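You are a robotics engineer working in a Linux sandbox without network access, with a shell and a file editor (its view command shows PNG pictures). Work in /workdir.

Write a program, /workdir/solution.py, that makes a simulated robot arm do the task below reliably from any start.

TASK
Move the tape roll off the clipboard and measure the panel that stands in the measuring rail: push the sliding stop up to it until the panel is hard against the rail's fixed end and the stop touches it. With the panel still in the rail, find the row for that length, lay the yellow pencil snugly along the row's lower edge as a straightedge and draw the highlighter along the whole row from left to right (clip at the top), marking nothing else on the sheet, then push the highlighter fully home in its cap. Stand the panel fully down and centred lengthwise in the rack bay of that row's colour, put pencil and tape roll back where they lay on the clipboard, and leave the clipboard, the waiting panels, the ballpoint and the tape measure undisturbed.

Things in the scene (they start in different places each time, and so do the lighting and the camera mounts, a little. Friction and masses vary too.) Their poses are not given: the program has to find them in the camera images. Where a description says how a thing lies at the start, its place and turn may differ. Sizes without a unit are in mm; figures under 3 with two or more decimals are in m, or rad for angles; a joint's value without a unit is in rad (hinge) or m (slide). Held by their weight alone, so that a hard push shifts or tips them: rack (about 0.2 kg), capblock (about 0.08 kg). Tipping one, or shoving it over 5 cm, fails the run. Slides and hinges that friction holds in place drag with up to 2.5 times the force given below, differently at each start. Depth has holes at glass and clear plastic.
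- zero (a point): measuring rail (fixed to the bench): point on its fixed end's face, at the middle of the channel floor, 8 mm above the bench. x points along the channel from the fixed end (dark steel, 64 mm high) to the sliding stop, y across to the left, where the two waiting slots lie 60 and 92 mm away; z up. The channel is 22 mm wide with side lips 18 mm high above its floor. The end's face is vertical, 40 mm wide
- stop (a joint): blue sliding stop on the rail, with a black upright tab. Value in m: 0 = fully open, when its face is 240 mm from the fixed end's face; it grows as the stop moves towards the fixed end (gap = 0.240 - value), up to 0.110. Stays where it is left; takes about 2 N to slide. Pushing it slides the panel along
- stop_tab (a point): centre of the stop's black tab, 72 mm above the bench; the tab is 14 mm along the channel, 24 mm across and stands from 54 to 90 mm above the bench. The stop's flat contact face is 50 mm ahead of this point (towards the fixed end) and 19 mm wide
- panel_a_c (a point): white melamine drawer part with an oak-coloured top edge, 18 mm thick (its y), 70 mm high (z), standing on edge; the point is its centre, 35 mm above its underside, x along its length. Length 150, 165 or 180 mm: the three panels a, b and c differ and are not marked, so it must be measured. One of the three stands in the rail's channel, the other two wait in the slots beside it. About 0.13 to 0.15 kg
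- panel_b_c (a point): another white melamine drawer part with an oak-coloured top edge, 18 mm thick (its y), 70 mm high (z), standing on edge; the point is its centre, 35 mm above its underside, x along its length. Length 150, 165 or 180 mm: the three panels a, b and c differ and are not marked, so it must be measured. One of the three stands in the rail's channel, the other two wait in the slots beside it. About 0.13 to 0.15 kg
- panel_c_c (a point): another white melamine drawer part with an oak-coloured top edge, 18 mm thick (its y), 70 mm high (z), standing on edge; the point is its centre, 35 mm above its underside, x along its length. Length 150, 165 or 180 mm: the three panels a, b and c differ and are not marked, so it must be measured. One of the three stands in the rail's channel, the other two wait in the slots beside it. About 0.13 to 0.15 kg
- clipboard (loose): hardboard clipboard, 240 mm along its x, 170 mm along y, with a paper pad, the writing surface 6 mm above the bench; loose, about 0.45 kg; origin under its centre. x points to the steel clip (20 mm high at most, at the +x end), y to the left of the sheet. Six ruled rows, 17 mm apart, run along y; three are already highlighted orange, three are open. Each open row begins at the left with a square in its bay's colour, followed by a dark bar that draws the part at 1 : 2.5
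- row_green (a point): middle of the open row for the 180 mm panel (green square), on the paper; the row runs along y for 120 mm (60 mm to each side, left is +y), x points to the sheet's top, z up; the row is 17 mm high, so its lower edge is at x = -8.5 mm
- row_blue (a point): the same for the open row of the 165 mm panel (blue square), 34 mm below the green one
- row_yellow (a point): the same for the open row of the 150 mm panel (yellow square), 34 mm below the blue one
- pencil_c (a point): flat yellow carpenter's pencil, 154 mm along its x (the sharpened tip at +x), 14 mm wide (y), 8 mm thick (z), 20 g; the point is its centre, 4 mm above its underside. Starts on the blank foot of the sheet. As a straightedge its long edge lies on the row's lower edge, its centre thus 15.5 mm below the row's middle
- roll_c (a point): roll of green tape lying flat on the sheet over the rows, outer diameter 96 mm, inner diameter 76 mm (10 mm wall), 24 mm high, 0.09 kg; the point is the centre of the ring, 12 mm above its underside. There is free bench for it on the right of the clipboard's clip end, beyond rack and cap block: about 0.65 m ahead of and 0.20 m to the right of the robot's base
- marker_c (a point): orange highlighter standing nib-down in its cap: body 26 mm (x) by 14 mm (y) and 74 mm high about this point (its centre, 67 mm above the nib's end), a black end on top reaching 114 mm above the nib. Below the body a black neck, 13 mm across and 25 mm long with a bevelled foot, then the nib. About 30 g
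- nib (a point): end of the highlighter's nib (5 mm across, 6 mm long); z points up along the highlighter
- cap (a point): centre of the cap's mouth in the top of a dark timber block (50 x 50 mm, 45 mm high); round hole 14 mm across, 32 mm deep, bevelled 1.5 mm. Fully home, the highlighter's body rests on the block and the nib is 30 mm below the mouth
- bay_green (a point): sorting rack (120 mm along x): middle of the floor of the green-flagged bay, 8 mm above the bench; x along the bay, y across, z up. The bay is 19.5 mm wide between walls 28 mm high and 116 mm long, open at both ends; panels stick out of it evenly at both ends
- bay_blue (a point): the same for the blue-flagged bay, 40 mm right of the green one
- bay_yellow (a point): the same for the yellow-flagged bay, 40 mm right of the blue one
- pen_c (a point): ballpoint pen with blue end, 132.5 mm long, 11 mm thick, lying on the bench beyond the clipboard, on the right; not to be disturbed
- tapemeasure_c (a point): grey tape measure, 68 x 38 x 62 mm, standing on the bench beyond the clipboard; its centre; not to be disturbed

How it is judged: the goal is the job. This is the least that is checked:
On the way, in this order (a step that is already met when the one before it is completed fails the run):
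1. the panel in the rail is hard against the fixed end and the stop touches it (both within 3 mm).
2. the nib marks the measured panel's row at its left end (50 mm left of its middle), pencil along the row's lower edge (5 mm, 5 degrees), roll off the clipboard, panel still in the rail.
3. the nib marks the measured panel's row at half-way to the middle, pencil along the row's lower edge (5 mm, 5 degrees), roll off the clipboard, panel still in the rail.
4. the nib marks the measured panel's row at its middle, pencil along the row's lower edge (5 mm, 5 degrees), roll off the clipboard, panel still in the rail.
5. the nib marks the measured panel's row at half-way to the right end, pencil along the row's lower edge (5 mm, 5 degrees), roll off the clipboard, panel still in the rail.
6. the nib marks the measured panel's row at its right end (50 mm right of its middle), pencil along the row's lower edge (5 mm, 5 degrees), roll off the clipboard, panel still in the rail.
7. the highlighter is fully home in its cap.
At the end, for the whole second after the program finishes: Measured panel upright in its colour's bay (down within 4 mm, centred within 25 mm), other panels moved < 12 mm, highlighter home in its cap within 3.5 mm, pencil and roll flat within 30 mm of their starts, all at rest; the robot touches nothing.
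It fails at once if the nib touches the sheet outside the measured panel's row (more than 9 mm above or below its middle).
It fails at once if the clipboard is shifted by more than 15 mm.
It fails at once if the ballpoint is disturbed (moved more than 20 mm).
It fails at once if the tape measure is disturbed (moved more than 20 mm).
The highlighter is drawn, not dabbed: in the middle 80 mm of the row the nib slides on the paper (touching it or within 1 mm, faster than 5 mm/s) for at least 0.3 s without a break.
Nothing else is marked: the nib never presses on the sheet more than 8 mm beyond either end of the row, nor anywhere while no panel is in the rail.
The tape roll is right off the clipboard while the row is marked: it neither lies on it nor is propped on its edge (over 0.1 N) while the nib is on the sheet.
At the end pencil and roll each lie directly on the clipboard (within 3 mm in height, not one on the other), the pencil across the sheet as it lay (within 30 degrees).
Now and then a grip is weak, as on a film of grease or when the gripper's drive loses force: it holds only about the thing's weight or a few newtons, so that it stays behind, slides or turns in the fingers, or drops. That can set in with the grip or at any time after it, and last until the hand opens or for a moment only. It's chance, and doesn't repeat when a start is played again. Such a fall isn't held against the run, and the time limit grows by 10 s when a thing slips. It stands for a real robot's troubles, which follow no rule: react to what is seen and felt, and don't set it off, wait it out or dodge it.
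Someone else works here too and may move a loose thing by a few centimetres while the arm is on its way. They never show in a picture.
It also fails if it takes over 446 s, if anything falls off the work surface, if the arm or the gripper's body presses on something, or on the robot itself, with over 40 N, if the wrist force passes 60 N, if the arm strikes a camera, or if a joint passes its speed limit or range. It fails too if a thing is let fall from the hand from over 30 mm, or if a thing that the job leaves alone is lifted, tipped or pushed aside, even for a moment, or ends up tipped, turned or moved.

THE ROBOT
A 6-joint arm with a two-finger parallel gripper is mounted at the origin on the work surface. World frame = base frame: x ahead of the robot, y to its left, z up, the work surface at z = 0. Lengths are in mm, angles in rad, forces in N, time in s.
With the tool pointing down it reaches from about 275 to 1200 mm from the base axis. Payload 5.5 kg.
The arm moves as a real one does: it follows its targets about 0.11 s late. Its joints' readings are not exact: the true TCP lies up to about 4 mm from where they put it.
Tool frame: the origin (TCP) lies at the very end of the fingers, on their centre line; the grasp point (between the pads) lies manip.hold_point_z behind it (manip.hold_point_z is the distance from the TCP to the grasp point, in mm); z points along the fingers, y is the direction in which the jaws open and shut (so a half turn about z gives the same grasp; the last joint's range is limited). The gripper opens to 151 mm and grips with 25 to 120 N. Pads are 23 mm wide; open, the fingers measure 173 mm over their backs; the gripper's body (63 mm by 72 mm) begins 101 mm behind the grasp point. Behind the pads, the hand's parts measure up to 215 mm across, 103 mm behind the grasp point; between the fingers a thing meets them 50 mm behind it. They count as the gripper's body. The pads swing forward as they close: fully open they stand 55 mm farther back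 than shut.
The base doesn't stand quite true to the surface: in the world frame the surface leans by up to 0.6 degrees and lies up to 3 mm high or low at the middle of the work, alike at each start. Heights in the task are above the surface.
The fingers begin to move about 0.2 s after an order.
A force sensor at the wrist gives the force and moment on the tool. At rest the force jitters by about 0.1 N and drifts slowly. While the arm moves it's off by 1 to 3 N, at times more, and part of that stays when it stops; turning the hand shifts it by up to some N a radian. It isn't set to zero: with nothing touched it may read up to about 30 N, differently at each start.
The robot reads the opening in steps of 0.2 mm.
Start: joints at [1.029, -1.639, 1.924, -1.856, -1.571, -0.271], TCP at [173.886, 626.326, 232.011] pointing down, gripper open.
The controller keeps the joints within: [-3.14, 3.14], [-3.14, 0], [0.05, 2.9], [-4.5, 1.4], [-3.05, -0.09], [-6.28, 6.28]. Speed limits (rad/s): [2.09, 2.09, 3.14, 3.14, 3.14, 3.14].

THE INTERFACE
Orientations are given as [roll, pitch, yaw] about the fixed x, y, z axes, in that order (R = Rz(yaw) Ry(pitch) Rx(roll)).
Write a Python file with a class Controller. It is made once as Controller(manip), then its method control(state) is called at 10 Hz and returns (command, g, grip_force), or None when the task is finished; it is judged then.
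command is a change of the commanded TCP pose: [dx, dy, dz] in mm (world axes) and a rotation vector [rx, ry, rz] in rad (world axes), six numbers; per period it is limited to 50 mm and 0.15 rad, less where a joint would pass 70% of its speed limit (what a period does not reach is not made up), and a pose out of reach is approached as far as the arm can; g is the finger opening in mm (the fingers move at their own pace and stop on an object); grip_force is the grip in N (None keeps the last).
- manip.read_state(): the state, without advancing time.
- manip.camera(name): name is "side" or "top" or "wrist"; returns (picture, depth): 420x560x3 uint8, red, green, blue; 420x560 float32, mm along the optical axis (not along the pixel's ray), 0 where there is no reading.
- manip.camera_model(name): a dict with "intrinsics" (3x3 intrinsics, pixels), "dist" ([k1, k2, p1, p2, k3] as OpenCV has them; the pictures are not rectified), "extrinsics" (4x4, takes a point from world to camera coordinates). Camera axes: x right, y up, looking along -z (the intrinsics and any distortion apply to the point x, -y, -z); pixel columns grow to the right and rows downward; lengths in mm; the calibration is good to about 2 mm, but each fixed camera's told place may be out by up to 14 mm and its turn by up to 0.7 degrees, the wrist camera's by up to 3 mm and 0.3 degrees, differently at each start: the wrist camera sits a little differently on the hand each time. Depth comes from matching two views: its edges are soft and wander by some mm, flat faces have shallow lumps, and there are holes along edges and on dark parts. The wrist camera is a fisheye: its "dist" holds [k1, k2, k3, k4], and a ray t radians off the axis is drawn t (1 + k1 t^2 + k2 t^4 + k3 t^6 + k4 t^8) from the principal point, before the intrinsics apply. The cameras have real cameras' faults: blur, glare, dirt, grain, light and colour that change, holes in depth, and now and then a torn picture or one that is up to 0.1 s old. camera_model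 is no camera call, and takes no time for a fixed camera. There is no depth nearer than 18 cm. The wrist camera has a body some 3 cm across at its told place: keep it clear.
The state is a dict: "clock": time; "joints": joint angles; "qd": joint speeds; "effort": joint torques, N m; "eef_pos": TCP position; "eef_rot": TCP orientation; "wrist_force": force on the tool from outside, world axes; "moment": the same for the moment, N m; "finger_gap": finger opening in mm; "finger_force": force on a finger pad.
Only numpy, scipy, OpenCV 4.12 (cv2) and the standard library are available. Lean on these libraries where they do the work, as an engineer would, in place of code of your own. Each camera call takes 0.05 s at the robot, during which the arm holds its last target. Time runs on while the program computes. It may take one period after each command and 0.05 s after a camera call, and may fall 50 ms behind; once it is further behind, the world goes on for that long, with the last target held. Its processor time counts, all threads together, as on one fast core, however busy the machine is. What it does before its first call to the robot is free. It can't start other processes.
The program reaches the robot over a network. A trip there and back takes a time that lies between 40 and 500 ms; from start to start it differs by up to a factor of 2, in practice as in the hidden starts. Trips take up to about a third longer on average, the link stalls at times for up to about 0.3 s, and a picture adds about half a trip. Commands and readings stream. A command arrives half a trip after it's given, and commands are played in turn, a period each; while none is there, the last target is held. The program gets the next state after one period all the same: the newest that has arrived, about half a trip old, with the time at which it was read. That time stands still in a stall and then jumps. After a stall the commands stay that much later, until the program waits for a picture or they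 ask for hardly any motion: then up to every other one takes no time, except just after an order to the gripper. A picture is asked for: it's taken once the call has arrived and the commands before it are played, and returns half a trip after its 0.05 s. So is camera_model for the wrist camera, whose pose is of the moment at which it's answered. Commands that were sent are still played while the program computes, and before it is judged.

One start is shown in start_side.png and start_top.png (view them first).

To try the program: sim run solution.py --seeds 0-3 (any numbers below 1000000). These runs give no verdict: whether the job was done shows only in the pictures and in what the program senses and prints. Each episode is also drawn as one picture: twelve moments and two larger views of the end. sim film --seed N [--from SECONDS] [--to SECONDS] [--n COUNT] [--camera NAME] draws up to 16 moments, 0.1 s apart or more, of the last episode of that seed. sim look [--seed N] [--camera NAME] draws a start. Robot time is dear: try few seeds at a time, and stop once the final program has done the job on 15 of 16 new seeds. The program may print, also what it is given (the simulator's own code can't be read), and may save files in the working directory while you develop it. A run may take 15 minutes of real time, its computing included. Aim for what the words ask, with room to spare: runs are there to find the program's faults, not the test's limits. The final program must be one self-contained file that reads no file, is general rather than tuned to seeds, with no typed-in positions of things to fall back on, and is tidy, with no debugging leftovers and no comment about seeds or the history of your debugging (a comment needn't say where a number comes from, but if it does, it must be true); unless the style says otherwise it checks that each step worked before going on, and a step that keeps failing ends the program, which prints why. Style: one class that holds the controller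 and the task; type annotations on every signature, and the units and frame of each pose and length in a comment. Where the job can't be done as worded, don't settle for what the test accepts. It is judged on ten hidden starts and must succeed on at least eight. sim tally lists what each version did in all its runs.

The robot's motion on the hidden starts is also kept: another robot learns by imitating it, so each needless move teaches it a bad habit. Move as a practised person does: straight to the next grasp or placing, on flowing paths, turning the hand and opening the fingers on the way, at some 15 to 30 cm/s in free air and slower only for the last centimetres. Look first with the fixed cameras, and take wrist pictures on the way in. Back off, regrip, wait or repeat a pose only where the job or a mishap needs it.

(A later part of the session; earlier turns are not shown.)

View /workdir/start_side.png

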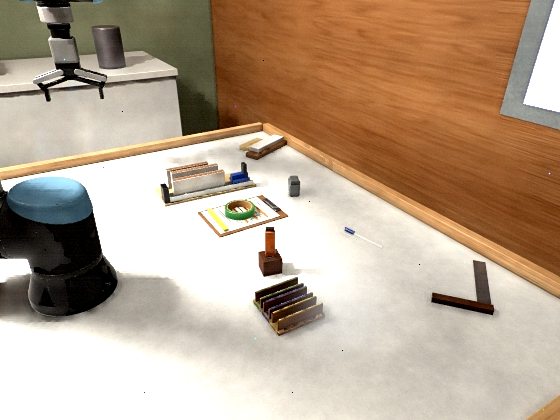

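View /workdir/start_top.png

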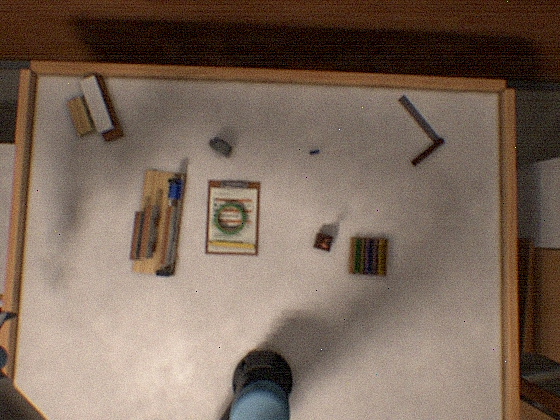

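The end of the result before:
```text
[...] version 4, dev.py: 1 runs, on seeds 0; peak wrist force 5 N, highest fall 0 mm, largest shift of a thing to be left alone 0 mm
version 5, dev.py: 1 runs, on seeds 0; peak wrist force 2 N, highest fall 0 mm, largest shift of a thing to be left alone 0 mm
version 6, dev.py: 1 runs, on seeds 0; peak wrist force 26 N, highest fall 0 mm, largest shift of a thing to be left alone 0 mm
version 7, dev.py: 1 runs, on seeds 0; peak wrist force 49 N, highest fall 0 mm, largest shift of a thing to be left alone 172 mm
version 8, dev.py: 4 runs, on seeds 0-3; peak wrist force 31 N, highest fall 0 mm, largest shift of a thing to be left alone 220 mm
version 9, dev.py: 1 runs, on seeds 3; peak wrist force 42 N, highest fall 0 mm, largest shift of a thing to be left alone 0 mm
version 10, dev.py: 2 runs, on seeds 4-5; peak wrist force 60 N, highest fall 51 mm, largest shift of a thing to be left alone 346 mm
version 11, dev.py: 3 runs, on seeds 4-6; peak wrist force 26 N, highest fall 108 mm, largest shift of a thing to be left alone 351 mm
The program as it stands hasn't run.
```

```bash
cd /workdir && cat -n solution.py | sed -n 652,793p
```

```bash
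cd /workdir && cat -n solution.py | sed -n 1000,1300p; cat devlib.py sh.py
```

View /workdir/pics/film_32_5.png

```text
   652	        parts += [part * [1, -1, 1] for part in parts]
   653	        if self.load:
   654	            parts += [self._apply(self._matrix(self.load.pose), self._lattice(box, 12)) for box in self._boxes(self.load.shape)]
   655	        return parts
   656	
   657	    def _note(self, name: str, spot: Array, under: float = 0.0, pitch: float = 0.0) -> Array:
   658	        """Remember a thing's spot and, with its origin at the height `under`, the room that it takes."""
   659	        body = np.vstack([self._lattice(box if pitch else (*box[:4], box[5], box[5]), 7) for box in self._boxes(name)])
   660	        fallen, name = name.startswith("fallen "), name.removeprefix("fallen ")
   661	        self.lost = self.lost | {name} if fallen else self.lost - {name}
   662	        self.spots[name], self.solids[name] = spot, self._apply(self._matrix(self._pose(spot, under, pitch)), body)
   663	        return spot
   664	
   665	    def _bench_z(self, where: Array) -> float:
   666	        """The bench's z at world x, y, from the levels met under the wrist camera so far."""
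   667	        if not self.levels:
   668	            return 0.0
   669	        levels = np.array(self.levels)
   670	        offsets = levels[:, :2] - where[:2]
   671	        weights = 1 / (1 + (np.linalg.norm(offsets, axis=1) / 300) ** 2)
   672	        rows = np.r_[np.c_[offsets, np.ones(len(levels))] * weights[:, None], 40 * np.eye(2, 3)]
   673	        values = np.r_[levels[:, 2] * weights, 40 * levels[:, 3:].mean(axis=0)]
   674	        return np.linalg.lstsq(rows, values, rcond=None)[0][2]
   675	
   676	    def _free_spot(self, name: str, near: Array, from_low: float, from_tall: float) -> Array:
   677	        """Free bench close to a thing and to the world x, y `near`, so many mm from low and tall things."""
   678	        solids = np.vstack([cells for other, cells in self.solids.items() if other != name])
   679	        racked_panels = self._apply(self._matrix(self._pose(self.spots["rack"], 0)), self._lattice((-95, 95, -50, 50, 0, 0), 10))
   680	        spots = self._lattice((250, 780, -540, 400, 0, 0), 10)[::2, :2]
   681	        spots = spots[np.linalg.norm(spots, axis=1) > 350]
   682	        room = np.minimum(cKDTree(np.r_[solids, racked_panels][:, :2]).query(spots)[0] - from_low,
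   683	                          cKDTree(solids[solids[:, 2] > 40, :2]).query(spots)[0] - from_tall)
   684	        if room.max() < 0:
   685	            raise RuntimeError(f"there is no free bench for the {name}")
   686	        start, block = self.spots[name][:2], self.spots["block"][:2]
   687	        ways = spots - start
   688	        share = np.clip(ways @ (block - start) / np.maximum((ways ** 2).sum(axis=1), 1), 0, 1)
   689	        over_block = np.linalg.norm(start + share[:, None] * ways - block, axis=1) < 100
   690	        cost = np.linalg.norm(spots - near, axis=1) + 0.8 * np.linalg.norm(ways, axis=1) + 400 * over_block
   691	        return np.r_[spots[np.argmin(np.where(room >= 0, cost, np.inf))], 0.0]
   692	
   693	    # ------------------------------------------------------------------ cameras
   694	
   695	    def _lens(self, name: str) -> SimpleNamespace:
   696	        """A camera's optics and told frame (camera to world; x right, y down, z ahead)."""
   697	        if name not in self.lenses:
   698	            model = self.manip.camera_model(name)
   699	            matrix, dist = np.array(model["intrinsics"], float), np.array(model["dist"], float)
   700	            v, u = np.mgrid[:420, :560]
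   701	            undistort = cv2.fisheye.undistortPoints if name == "wrist" else cv2.undistortPoints
   702	            rays = undistort(np.stack([u, v], -1).reshape(-1, 1, 2).astype(np.float32), matrix, dist)
   703	            rays = np.dstack([rays.reshape(420, 560, 2), np.ones((420, 560))])
   704	            usable = np.hypot(u - matrix[0, 2], v - matrix[1, 2]) < 1.15 * matrix[0, 0]
   705	            frame = np.linalg.inv(model["extrinsics"]) @ np.diag([1.0, -1, -1, 1])
   706	            self.lenses[name] = SimpleNamespace(matrix=matrix, dist=dist, rays=rays, usable=usable, frame=frame)
   707	        return self.lenses[name]
   708	
   709	    def _project(self, lens: SimpleNamespace, frame: Array, points: Array) -> Array:
   710	        """Pixels (column, row) of points given in the frame that the camera's `frame` is given in."""
   711	        local = self._apply(np.linalg.inv(frame), points).reshape(-1, 1, 3)
   712	        local[..., 2] = np.maximum(local[..., 2], 1.0)
   713	        project = cv2.fisheye.projectPoints if len(lens.dist) == 4 else cv2.projectPoints
   714	        return project(local, np.zeros(3), np.zeros(3), lens.matrix, lens.dist)[0].reshape(*points.shape[:-1], 2)
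   715	
   716	    def _look(self, read: Callable[[View], Any]) -> Steps:
   717	        """Let the arm settle, take a wrist picture and give what `read` makes of it."""
   718	        yield from self._hold(3)
   719	        return self._persist(lambda: read(self._view("wrist", *self.manip.camera("wrist"))))
   720	
   721	    def _seek(self, name: str, find: Callable[[View], Any], view: View) -> Any:
   722	        """Find a thing that ought to be in this view; if it is not, it counts as lost."""
   723	        try:
   724	            return find(view)
   725	        except RuntimeError:
   726	            self.lost.add(name)
   727	            raise
   728	
   729	    @staticmethod
   730	    def _glance(find: Callable[[View], Any], view: View) -> None:
   731	        """Bring a thing's spot up to date if this view happens to show it."""
   732	        with suppress(RuntimeError):
   733	            find(view)
   734	
   735	    def _view(self, name: str, picture: Array, depth: Array) -> View:
   736	        """Turn a picture into world points, their heights over the bench, and colour measures."""
   737	        lens = self._lens(name)
   738	        frame = self._matrix(self.pose) @ self.mount if name == "wrist" else lens.frame
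   739	        clear = lens.usable & ~self._hand_mask() if name == "wrist" else lens.usable
   740	        cloud = self._apply(frame, lens.rays * depth[..., None])
   741	        valid = clear & (depth > 0)
   742	        offsets = cloud[..., :2] - frame[:2, 3]
   743	        near = valid & (np.abs(cloud[..., 2]) < 35) & (np.linalg.norm(offsets, axis=2) < (300 if name == "wrist" else 450))
   744	        if near.sum() < 2000:
   745	            raise RuntimeError(f"the {name} camera does not see the bench")
   746	        rows, z = np.c_[offsets[near], np.ones(near.sum())][::5], cloud[near][::5, 2]
   747	        keep = z < np.median(z) + 10
   748	        for band in (5, 3, 2.5, 2, 2) if name == "wrist" else (10, 6, 5):
   749	            plane = np.linalg.lstsq(rows[keep], z[keep], rcond=None)[0]
   750	            keep = np.abs(z - rows @ plane + 0.1 * band) < band
   751	        plane = np.linalg.lstsq(rows[keep], z[keep], rcond=None)[0]
   752	        if name == "wrist":
   753	            self.levels.append(np.r_[frame[:2, 3], plane[2], plane[:2]])
   754	        heights = cloud[..., 2] - offsets @ plane[:2] - plane[2]
   755	        white = np.median(picture[near & (np.abs(heights) < 3)], axis=0)
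   756	        red, green, blue = cv2.split(cv2.GaussianBlur((picture / white).astype(np.float32), (0, 0), 0.6))
   757	        grey = (red + green + blue) / 3
   758	        return View(lens=lens, frame=frame, plane=plane, clear=clear, cloud=cloud[lens.usable & (depth > 0)],
   759	                    points=np.c_[cloud[valid][:, :2], heights[valid]], grey=grey,
   760	                    red=red - green, green=green - np.maximum(red, blue), blue=blue - np.maximum(red, green),
   761	                    yellow=np.minimum(red, green) - blue - np.abs(red - green))
   762	
   763	    def _hand_mask(self) -> Array:
   764	        """The wrist picture's pixels that the hand and its load may cover."""
   765	        mask = np.zeros((420, 560), np.uint8)
   766	        for part in self._hand_parts(self.load.gap if self.load else self.opening):
   767	            pixels = self._project(self._lens("wrist"), self.mount, part)
   768	            cv2.fillConvexPoly(mask, cv2.convexHull(np.round(pixels).astype(np.int32)), 1)
   769	        return cv2.dilate(mask, np.ones((3, 3))) > 0
   770	
   771	    def _calibrate_wrist(self) -> None:
   772	        """Find how the wrist camera really sits, from the outline of the open hand in its picture."""
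   773	        lens = self._lens("wrist")
   774	        told = np.linalg.inv(self._matrix(self.pose)) @ lens.frame
   775	        edges = np.r_[HAND_EDGES, (HAND_EDGES * [1, -1, 1])[:, ::-1]]
   776	        grey = cv2.GaussianBlur(self.manip.camera("wrist")[0].mean(axis=2, dtype=np.float32), (0, 0), 0.6)
   777	        error, share = self._fit(View(lens=lens, frame=np.eye(4), clear=lens.usable), grey,
   778	                                 lambda error: self._apply(np.linalg.inv(told @ self._matrix(error)), edges),
   779	                                 np.zeros(6), (3, 3, 3, 0.005, 0.005, 0.005), (9, 6, 3, 2))
   780	        if share < 0.8:
   781	            raise RuntimeError("the wrist camera does not show the hand as expected")
   782	        self.mount = told @ self._matrix(error)
   783	
   784	    def _bench(self, view: View, where: Array) -> Any:
   785	        """The bench's z at world x, y as this view has it."""
   786	        return (where[..., :2] - view.frame[:2, 3]) @ view.plane[:2] + view.plane[2]
   787	
   788	    def _placed(self, view: View, spot: Array, points: Array) -> Array:
   789	        """World coordinates of points given as x, y in the frame of `spot` and height."""
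   790	        world = self._at(spot, points[..., 0], points[..., 1])
   791	        world[..., 2] = points[..., 2] + self._bench(view, world)
   792	        return world
   793
```

```text
  1000	        return values[:3], values[3]
  1001	
  1002	    def _find_panel(self, view: View) -> tuple[Array, float]:
  1003	        """The measured panel's spot and the height of its underside."""
  1004	        def layer(grid: Array) -> Array:
  1005	            waiting = self._box(*np.moveaxis(self._into(self.spots["rail"], grid), -1, 0), -30, 230, 35, 125)
  1006	            return self._band(self._relief(view, grid), 64, 86) * (1 - waiting)
  1007	
  1008	        spot = self._locate("panel", layer, self._slab(70, 9, 8), 85,
  1009	                            self._yaws(self.spots["panel"][2], 0.8 if "panel" in self.lost else 0.1, 0.02))
  1010	        top = self._top_height(view, spot, (-60, 60, -6, 6, 62, 90))
  1011	        return self._note("panel", self._fit_panel_top(view, spot, top, [self.length])[0], top - 70), top - 70
  1012	
  1013	    def _find_clipboard(self, view: View) -> Array:
  1014	        board = self._locate("clipboard", lambda grid: self._tint(view, view.red, 0.12, grid, PAPER), self._clipboard_shape,
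  1015	                             165, self._yaws(self.spots["clipboard"][2], 0.12, 0.02))
  1016	        edges = np.r_[self._outline(-120, 120, -85, 85, 3), self._outline(-110.5, 93.5, -74, 74, PAPER)[:, ::-1]]
  1017	        return self._note("clipboard", self._refine(view, "clipboard", -view.grey, edges, board))
  1018	
  1019	    def _find_roll(self, view: View) -> tuple[Array, float]:
  1020	        """The roll's spot and the height of its underside."""
  1021	        spot = self._locate("roll", lambda grid: self._tint(view, view.green, 0.1, grid, 27), self._roll_shape, 60, [0])
  1022	        ring = (np.abs(np.linalg.norm(view.points[:, :2] - spot[:2], axis=1) - 43) < 3) & (view.points[:, 2] > 18)
  1023	        if ring.sum() < 30:
  1024	            raise RuntimeError("the roll is not seen")
  1025	        top = np.median(view.points[ring, 2])
  1026	        angles = np.linspace(0, 2 * np.pi, 25)
  1027	        circle = np.c_[40.5 * np.cos(angles), 40.5 * np.sin(angles), np.full(25, top)]
  1028	        spot = self._refine(view, "roll", view.green, np.stack([circle[1:], circle[:-1]], axis=1), spot, (4, 4, 1e-4))
  1029	        return self._note("roll", spot, top - 24), top - 24
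  1030	
  1031	    def _find_pencil(self, view: View) -> tuple[Array, float]:
  1032	        """The pencil's spot and the height of its underside."""
  1033	        yaws = self._yaws(self.spots["pencil"][2], np.pi / 2 if "pencil" in self.lost else 0.6, 0.04)
  1034	        spot = self._locate("pencil", lambda grid: self._tint(view, view.yellow, 0.15, grid, 14), self._pencil_shape, 88, yaws)
  1035	        # Half the paint's own yellowness tells it from the bare wood of the tip.
  1036	        paint = self._sample(view, view.yellow / (view.grey + 0.15), spot, (-40, 40, -3, 3, 14, 14))
  1037	        grid = self._grid(spot, 120, 1.5)
  1038	        spot, _ = self._search(self._tint(view, view.yellow, 0.5 * paint, grid, 14), grid, self._pencil_shape, 88, [spot[2]])
  1039	        top = self._top_height(view, spot, (-55, 45, -4, 4, 4, 40))
  1040	        top = PAPER + 8 if abs(top - PAPER - 8) < 1.5 else top
  1041	        spot = self._refine(view, "pencil", view.yellow, self._outline(-77, 57, -7, 7, top), spot)
  1042	        return self._note("pencil", spot, top - 8), top - 8
  1043	
  1044	    def _find_block(self, view: View) -> Array:
  1045	        spot = self._locate("block", lambda grid: self._band(self._relief(view, grid), 39, 135), self._slab(25, 25, 8), 48,
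  1046	                            self._yaws(0, np.pi / 4, 0.05), 1.5)
  1047	        camera = self._into(spot, view.frame[:2, 3])
  1048	        # A side that faces the camera shows two edges close together; only the others are used.
  1049	        edges = self._outline(-25, 25, -25, 25, BLOCK_TOP)[np.array([-camera[1], camera[0], camera[1], -camera[0]]) < 25]
  1050	        return self._note("block", self._refine(view, "block", -view.grey, edges, spot))
  1051	
  1052	    def _find_marker(self, view: View) -> tuple[Array, float]:
  1053	        """The spot of the highlighter in its cap, and the height of its nib."""
  1054	        block = self._find_block(view)
  1055	        grid = self._grid(block, 40, 1.0)
  1056	        top = NIB_HOME + MARKER_TOP
  1057	        layer = self._band(self._relief(view, grid), top - 8, top + 8)
  1058	        spot, score = self._search(layer, grid, self._slab(11, 6, 8), 25, self._yaws(0, np.pi / 2, 0.05))
  1059	        if score < 0.25:
  1060	            raise RuntimeError("the highlighter is not in its cap")
  1061	        spot, _ = self._fit(view, -view.red, lambda trial: self._placed(view, trial, self._outline(-11, 11, -5, 5, top)),
  1062	                            spot, (2, 2, 0.2))
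  1063	        self._glance(self._find_rack, view)
  1064	        return self._note("marker", np.r_[block[:2], spot[2]], NIB_HOME), NIB_HOME
  1065	
  1066	    def _find_rack(self, view: View) -> Array:
  1067	        walls = [bay + side * 12.75 for bay in BAY_Y.values() for side in (-1, 1)]
  1068	
  1069	        def shape(x: Array, y: Array) -> Array:
  1070	            return 2 * sum(self._box(x, y, -58, 58, wall - 3, wall + 3) for wall in walls) - self._box(x, y, -68, 68, -68, 68)
  1071	
  1072	        rack = self._locate("rack", lambda grid: self._band(self._relief(view, grid), 24, 42), shape, 100,
  1073	                            self._yaws(self.spots["rack"][2], 0.3, 0.02), 1.5)
  1074	        stripes = np.array([[[-54, wall, WALL_TOP], [54, wall, WALL_TOP]] for wall in walls])
  1075	        return self._note("rack", self._refine(view, "rack", view.grey, stripes, rack, (0.5, 2, 0.03), ridges=True))
  1076	
  1077	    def _find_fallen(self, view: View, name: str) -> tuple[Array, float, float]:
  1078	        """A lying highlighter's or panel's pose, and its width and thickness as it lies."""
  1079	        others = cKDTree(np.vstack([cells[cells[:, 2] > 19] for other, cells in self.solids.items() if other != name])[:, :2])
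  1080	        half, width, thickness = (self.length / 2, 70.0, 18.0) if name == "panel" else (37.0, 26.0, 14.0)
  1081	
  1082	        def layer(grid: Array) -> Array:
  1083	            raised = self._band(self._relief(view, grid), thickness - 3, 48) * (others.query(grid)[0] > 6)
  1084	            return raised if name == "panel" else np.minimum(raised, self._tint(view, view.red, 0.18, grid, 18))
  1085	
  1086	        shape, yaw = self._slab(half, width / 2, 10), self.spots[name][2]
  1087	        spot = self._locate(name, layer, shape, half + 25, self._yaws(yaw, np.pi / 2, 0.08), 3.0)
  1088	        grid = self._grid(spot, half + 35, 1.0)
  1089	        spot, _ = self._search(layer(grid), grid, shape, half + 25, self._yaws(spot[2], 0.1, 0.01))
  1090	        top = self._top_height(view, spot, (8 - half, half - 8, -width / 6, width / 6, 10, 50))
  1091	        if name == "marker":
  1092	            across = self._into(spot, view.points[np.abs(view.points[:, 2] - top) < 2.5, :2])
  1093	            if np.std(across[(np.abs(across) < [30, 16]).all(axis=1), 1]) < 5.8:
  1094	                width, thickness = thickness, width
  1095	            spot = self._refine(view, name, view.red, self._outline(-half, half, -width / 2, width / 2, top), spot)
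  1096	            ahead, behind = (self._sample(view, view.grey, spot, (x, x + 7, -3, 3, top - 3, top - 3)) for x in (52, -59))
  1097	            spot[2] += np.pi * (behind < ahead)
  1098	        self._note("fallen " + name, spot, top - thickness / 2)
  1099	        return self._pose(spot, self._bench(view, spot) + top - thickness / 2), width, thickness
  1100	
  1101	    def _between_fingers(self, view: View) -> Array:
  1102	        """The view's points in the hand's middle plane, as x and z in the hand frame."""
  1103	        points = self._apply(np.linalg.inv(self._matrix(self.pose)), view.cloud)
  1104	        return points[(np.abs(points[:, 1]) < 4) & (np.abs(points[:, 0]) < 100), ::2]
  1105	
  1106	    def _fit_held(self, view: View, image: Array, edges: Array, pose: Array, spread: Sequence[float]) -> tuple[Array, float]:
  1107	        """Fit the held thing's pose in the hand frame to its edges."""
  1108	        return self._fit(View(lens=view.lens, frame=self.mount, clear=view.lens.usable), image,
  1109	                         lambda trial: self._apply(self._matrix(trial), edges), pose, spread)
  1110	
  1111	    def _find_held_marker(self, view: View) -> None:
  1112	        """Bring the highlighter's pose in the hand up to date; it can slide and turn between the pads."""
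  1113	        points = self._between_fingers(view)
  1114	        points = points[(np.abs(points[:, 0]) < 60) & (points[:, 1] > self.load.pose[2] + 35)]
  1115	
  1116	        def misses(x: float, z: float, pitch: float) -> Array:
  1117	            """Distances of the points from the side view of the body, if the nib is at x, z."""
  1118	            across, up = self._into(np.array([x, z, -pitch]), points).T
  1119	            return np.maximum(np.abs(across) - np.where(up > 105, 11.5, 13.5), np.maximum(up - MARKER_TOP, 28 - up))
  1120	
  1121	        starts = [(x - 75 * np.sin(pitch), z - 75 * np.cos(pitch), pitch) for pitch in np.arange(-0.6, 0.61, 0.1)
  1122	                  for x in (-4, 0, 4) for z in range(-36, 31, 3)]
  1123	        start = np.array(min(starts, key=lambda trial: np.minimum(np.abs(misses(*trial)), 4).sum()))
  1124	        x, z, pitch = least_squares(lambda trial: np.r_[misses(*trial), (trial - start) / [5, 5, 0.1]], start, loss="cauchy").x
  1125	        if (np.abs(misses(x, z, pitch)) < 2.5).sum() < 40:
  1126	            raise RuntimeError("the highlighter is not seen between the fingers")
  1127	        pose, share = self._fit_held(view, view.red, np.array([[[12.2, -5, 30], [12.2, 5, 30]], [[11.5, 4, 104], [11.5, -4, 104]]]),
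  1128	                                     np.array([x, 0, z, 0, pitch, 0]), (3, 1e-3, 1e-3, 1e-5, 0.05, 1e-5))
  1129	        print("held marker", np.round([x, z, pitch], 3), np.round(pose, 3), share)
  1130	        if np.abs((pose - self.load.pose)[:3]).max() > 2.5:
  1131	            self.load.pose = pose
  1132	
  1133	    def _find_held_panel(self, view: View) -> None:
  1134	        """Bring the panel's pose in the hand up to date, from its top."""
  1135	        points = self._between_fingers(view)
  1136	        points = points[(points[:, 0] < 60) & (points[:, 1] > -20)]
  1137	        if len(points) < 50:
  1138	            raise RuntimeError("the panel is not seen between the fingers")
  1139	        slope, top = stats.siegelslopes(*points[::max(len(points) // 150, 1)].T[::-1])
  1140	        pitch, half = -np.arctan(slope), self.length / 2
  1141	        pose = np.array([-70 * np.sin(pitch), 0, top - 70 * np.cos(pitch), 0, pitch, 0])
  1142	        pose, share = self._fit_held(view, view.red, np.array([[[half, -7, 70], [half, 7, 70]]]), pose, (4, 1e-3, 1e-3, 1e-5, 1e-5, 1e-5))
  1143	        print("held panel", np.round(pose, 4), share)
  1144	        self.load.pose = pose
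from lib import *
import importlib, solution as S, time, sys
def load(fn):
    o=dict(pics=[],models={},log=[])
    with open(fn,'rb') as f:
        while True:
            try: x=pickle.load(f)
            except Exception: break
            o['pics']+=x['pics'];o['log']+=x['log'];o['models'].update(x['models'])
    return o
class Fake:
    def __init__(s,models,pics): s.models=models;s.pics=pics
    def camera(s,n): return s.pics[n]
    def camera_model(s,n): return s.models[n]
class Dbg(S.Controller):
    draws=[];verbose=False
    def _fit(s,view,image,model,start,*a,**k):
        v,sh=super()._fit(view,image,model,start,*a,**k)
        E=model(v);t=np.linspace(0,1,12)[:,None,None]
        s.draws.append(s._project(view.lens,view.frame,(E[:,0]+t*(E[:,1]-E[:,0])).transpose(1,0,2)))
        s.info.append('fit %.2f d%s'%(sh,np.round(v-start,2)));return v,sh
    def _search(s,*a,**k):
        r=super()._search(*a,**k);s.info.append('search %.2f'%r[1]);return r
def start(models,top,wr,st):
    c=Dbg(Fake(models,dict(top=top,wrist=wr)));c.info=[];c.draws=[];c.state=st
    c.pose=np.r_[st['eef_pos'],st['eef_rot'][2],0,0];c._calibrate_wrist();return c
def overlay(c,im,view=None,size=480,pad=15,gam=.75):
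    P=np.concatenate([d.reshape(-1,2) for d in c.draws]);lo=P.min(0)-pad;hi=P.max(0)+pad;k=size/(hi-lo).max();mid=(lo+hi)/2
    A=np.array([[k,0,size/2-k*mid[0]],[0,k,size/2-k*mid[1]]])
    r=cv2.warpAffine(((im/255.)**gam*255).astype(np.uint8),A,(size,size),flags=cv2.INTER_CUBIC)
    if view is not None:
        m=cv2.warpAffine(view.clear.astype(np.uint8),A,(size,size));cv2.drawContours(r,cv2.findContours(m,cv2.RETR_LIST,cv2.CHAIN_APPROX_NONE)[0],-1,(255,0,255),1)
    for d in c.draws:
        for e in d:
            for p in e: cv2.circle(r,tuple(np.round((A@np.r_[p,1])*16).astype(int)),16,(0,255,255),-1,cv2.LINE_AA,4)
    c.draws=[];return r
def tile(ims,n):
    ims=list(ims)+[np.zeros_like(ims[0])]*(-len(ims)%n);return np.vstack([np.hstack(ims[i:i+n]) for i in range(0,len(ims),n)])
def replay(seed):
    o=load(f'd/e_{seed}.pk');P=o['pics'];top=[p for p in P if p['name']=='top'][0];w=[p for p in P if '_calibrate_wrist' in p['where']][-1]
    c=start(o['models'],(top['im'],top['d']),(w['im'],w['d']),w['state']);c._survey();return o,c
def enter(c,p):
    c.pose=p['pose'];c.opening=p['opening'];c.load=p['load'] and S.SimpleNamespace(**{'shape':p['load']['name'],**p['load']});c.lost=set(p.get('lost',()));c.solids=dict(p.get('solids',c.solids));c.state=p['state'];c.spots=dict(p['spots']);c.length=p['length'];c.levels=list(p['levels']);c.draws=[];c.info=[]
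    return c._view('wrist',p['im'],p['d'])
def attempt(f,*a):
    try: return f(*a)
    except RuntimeError as e: return e
from devlib import *
o=load(f'd/e_{sys.argv[1]}.pk');ims=[]
for p in o['pics']:
    if float(sys.argv[2])<=p['state']['clock']<=float(sys.argv[3]):
        im=((p['im']/255.)**.75*255).astype(np.uint8)[:330,60:500].copy();cv2.putText(im,'%.1f %s'%(p['state']['clock'],'/'.join(k for k in p['where'][2:-2])),(2,14),0,.4,(255,0,0));ims.append(im)
save('v.png',tile(ims,4))
```

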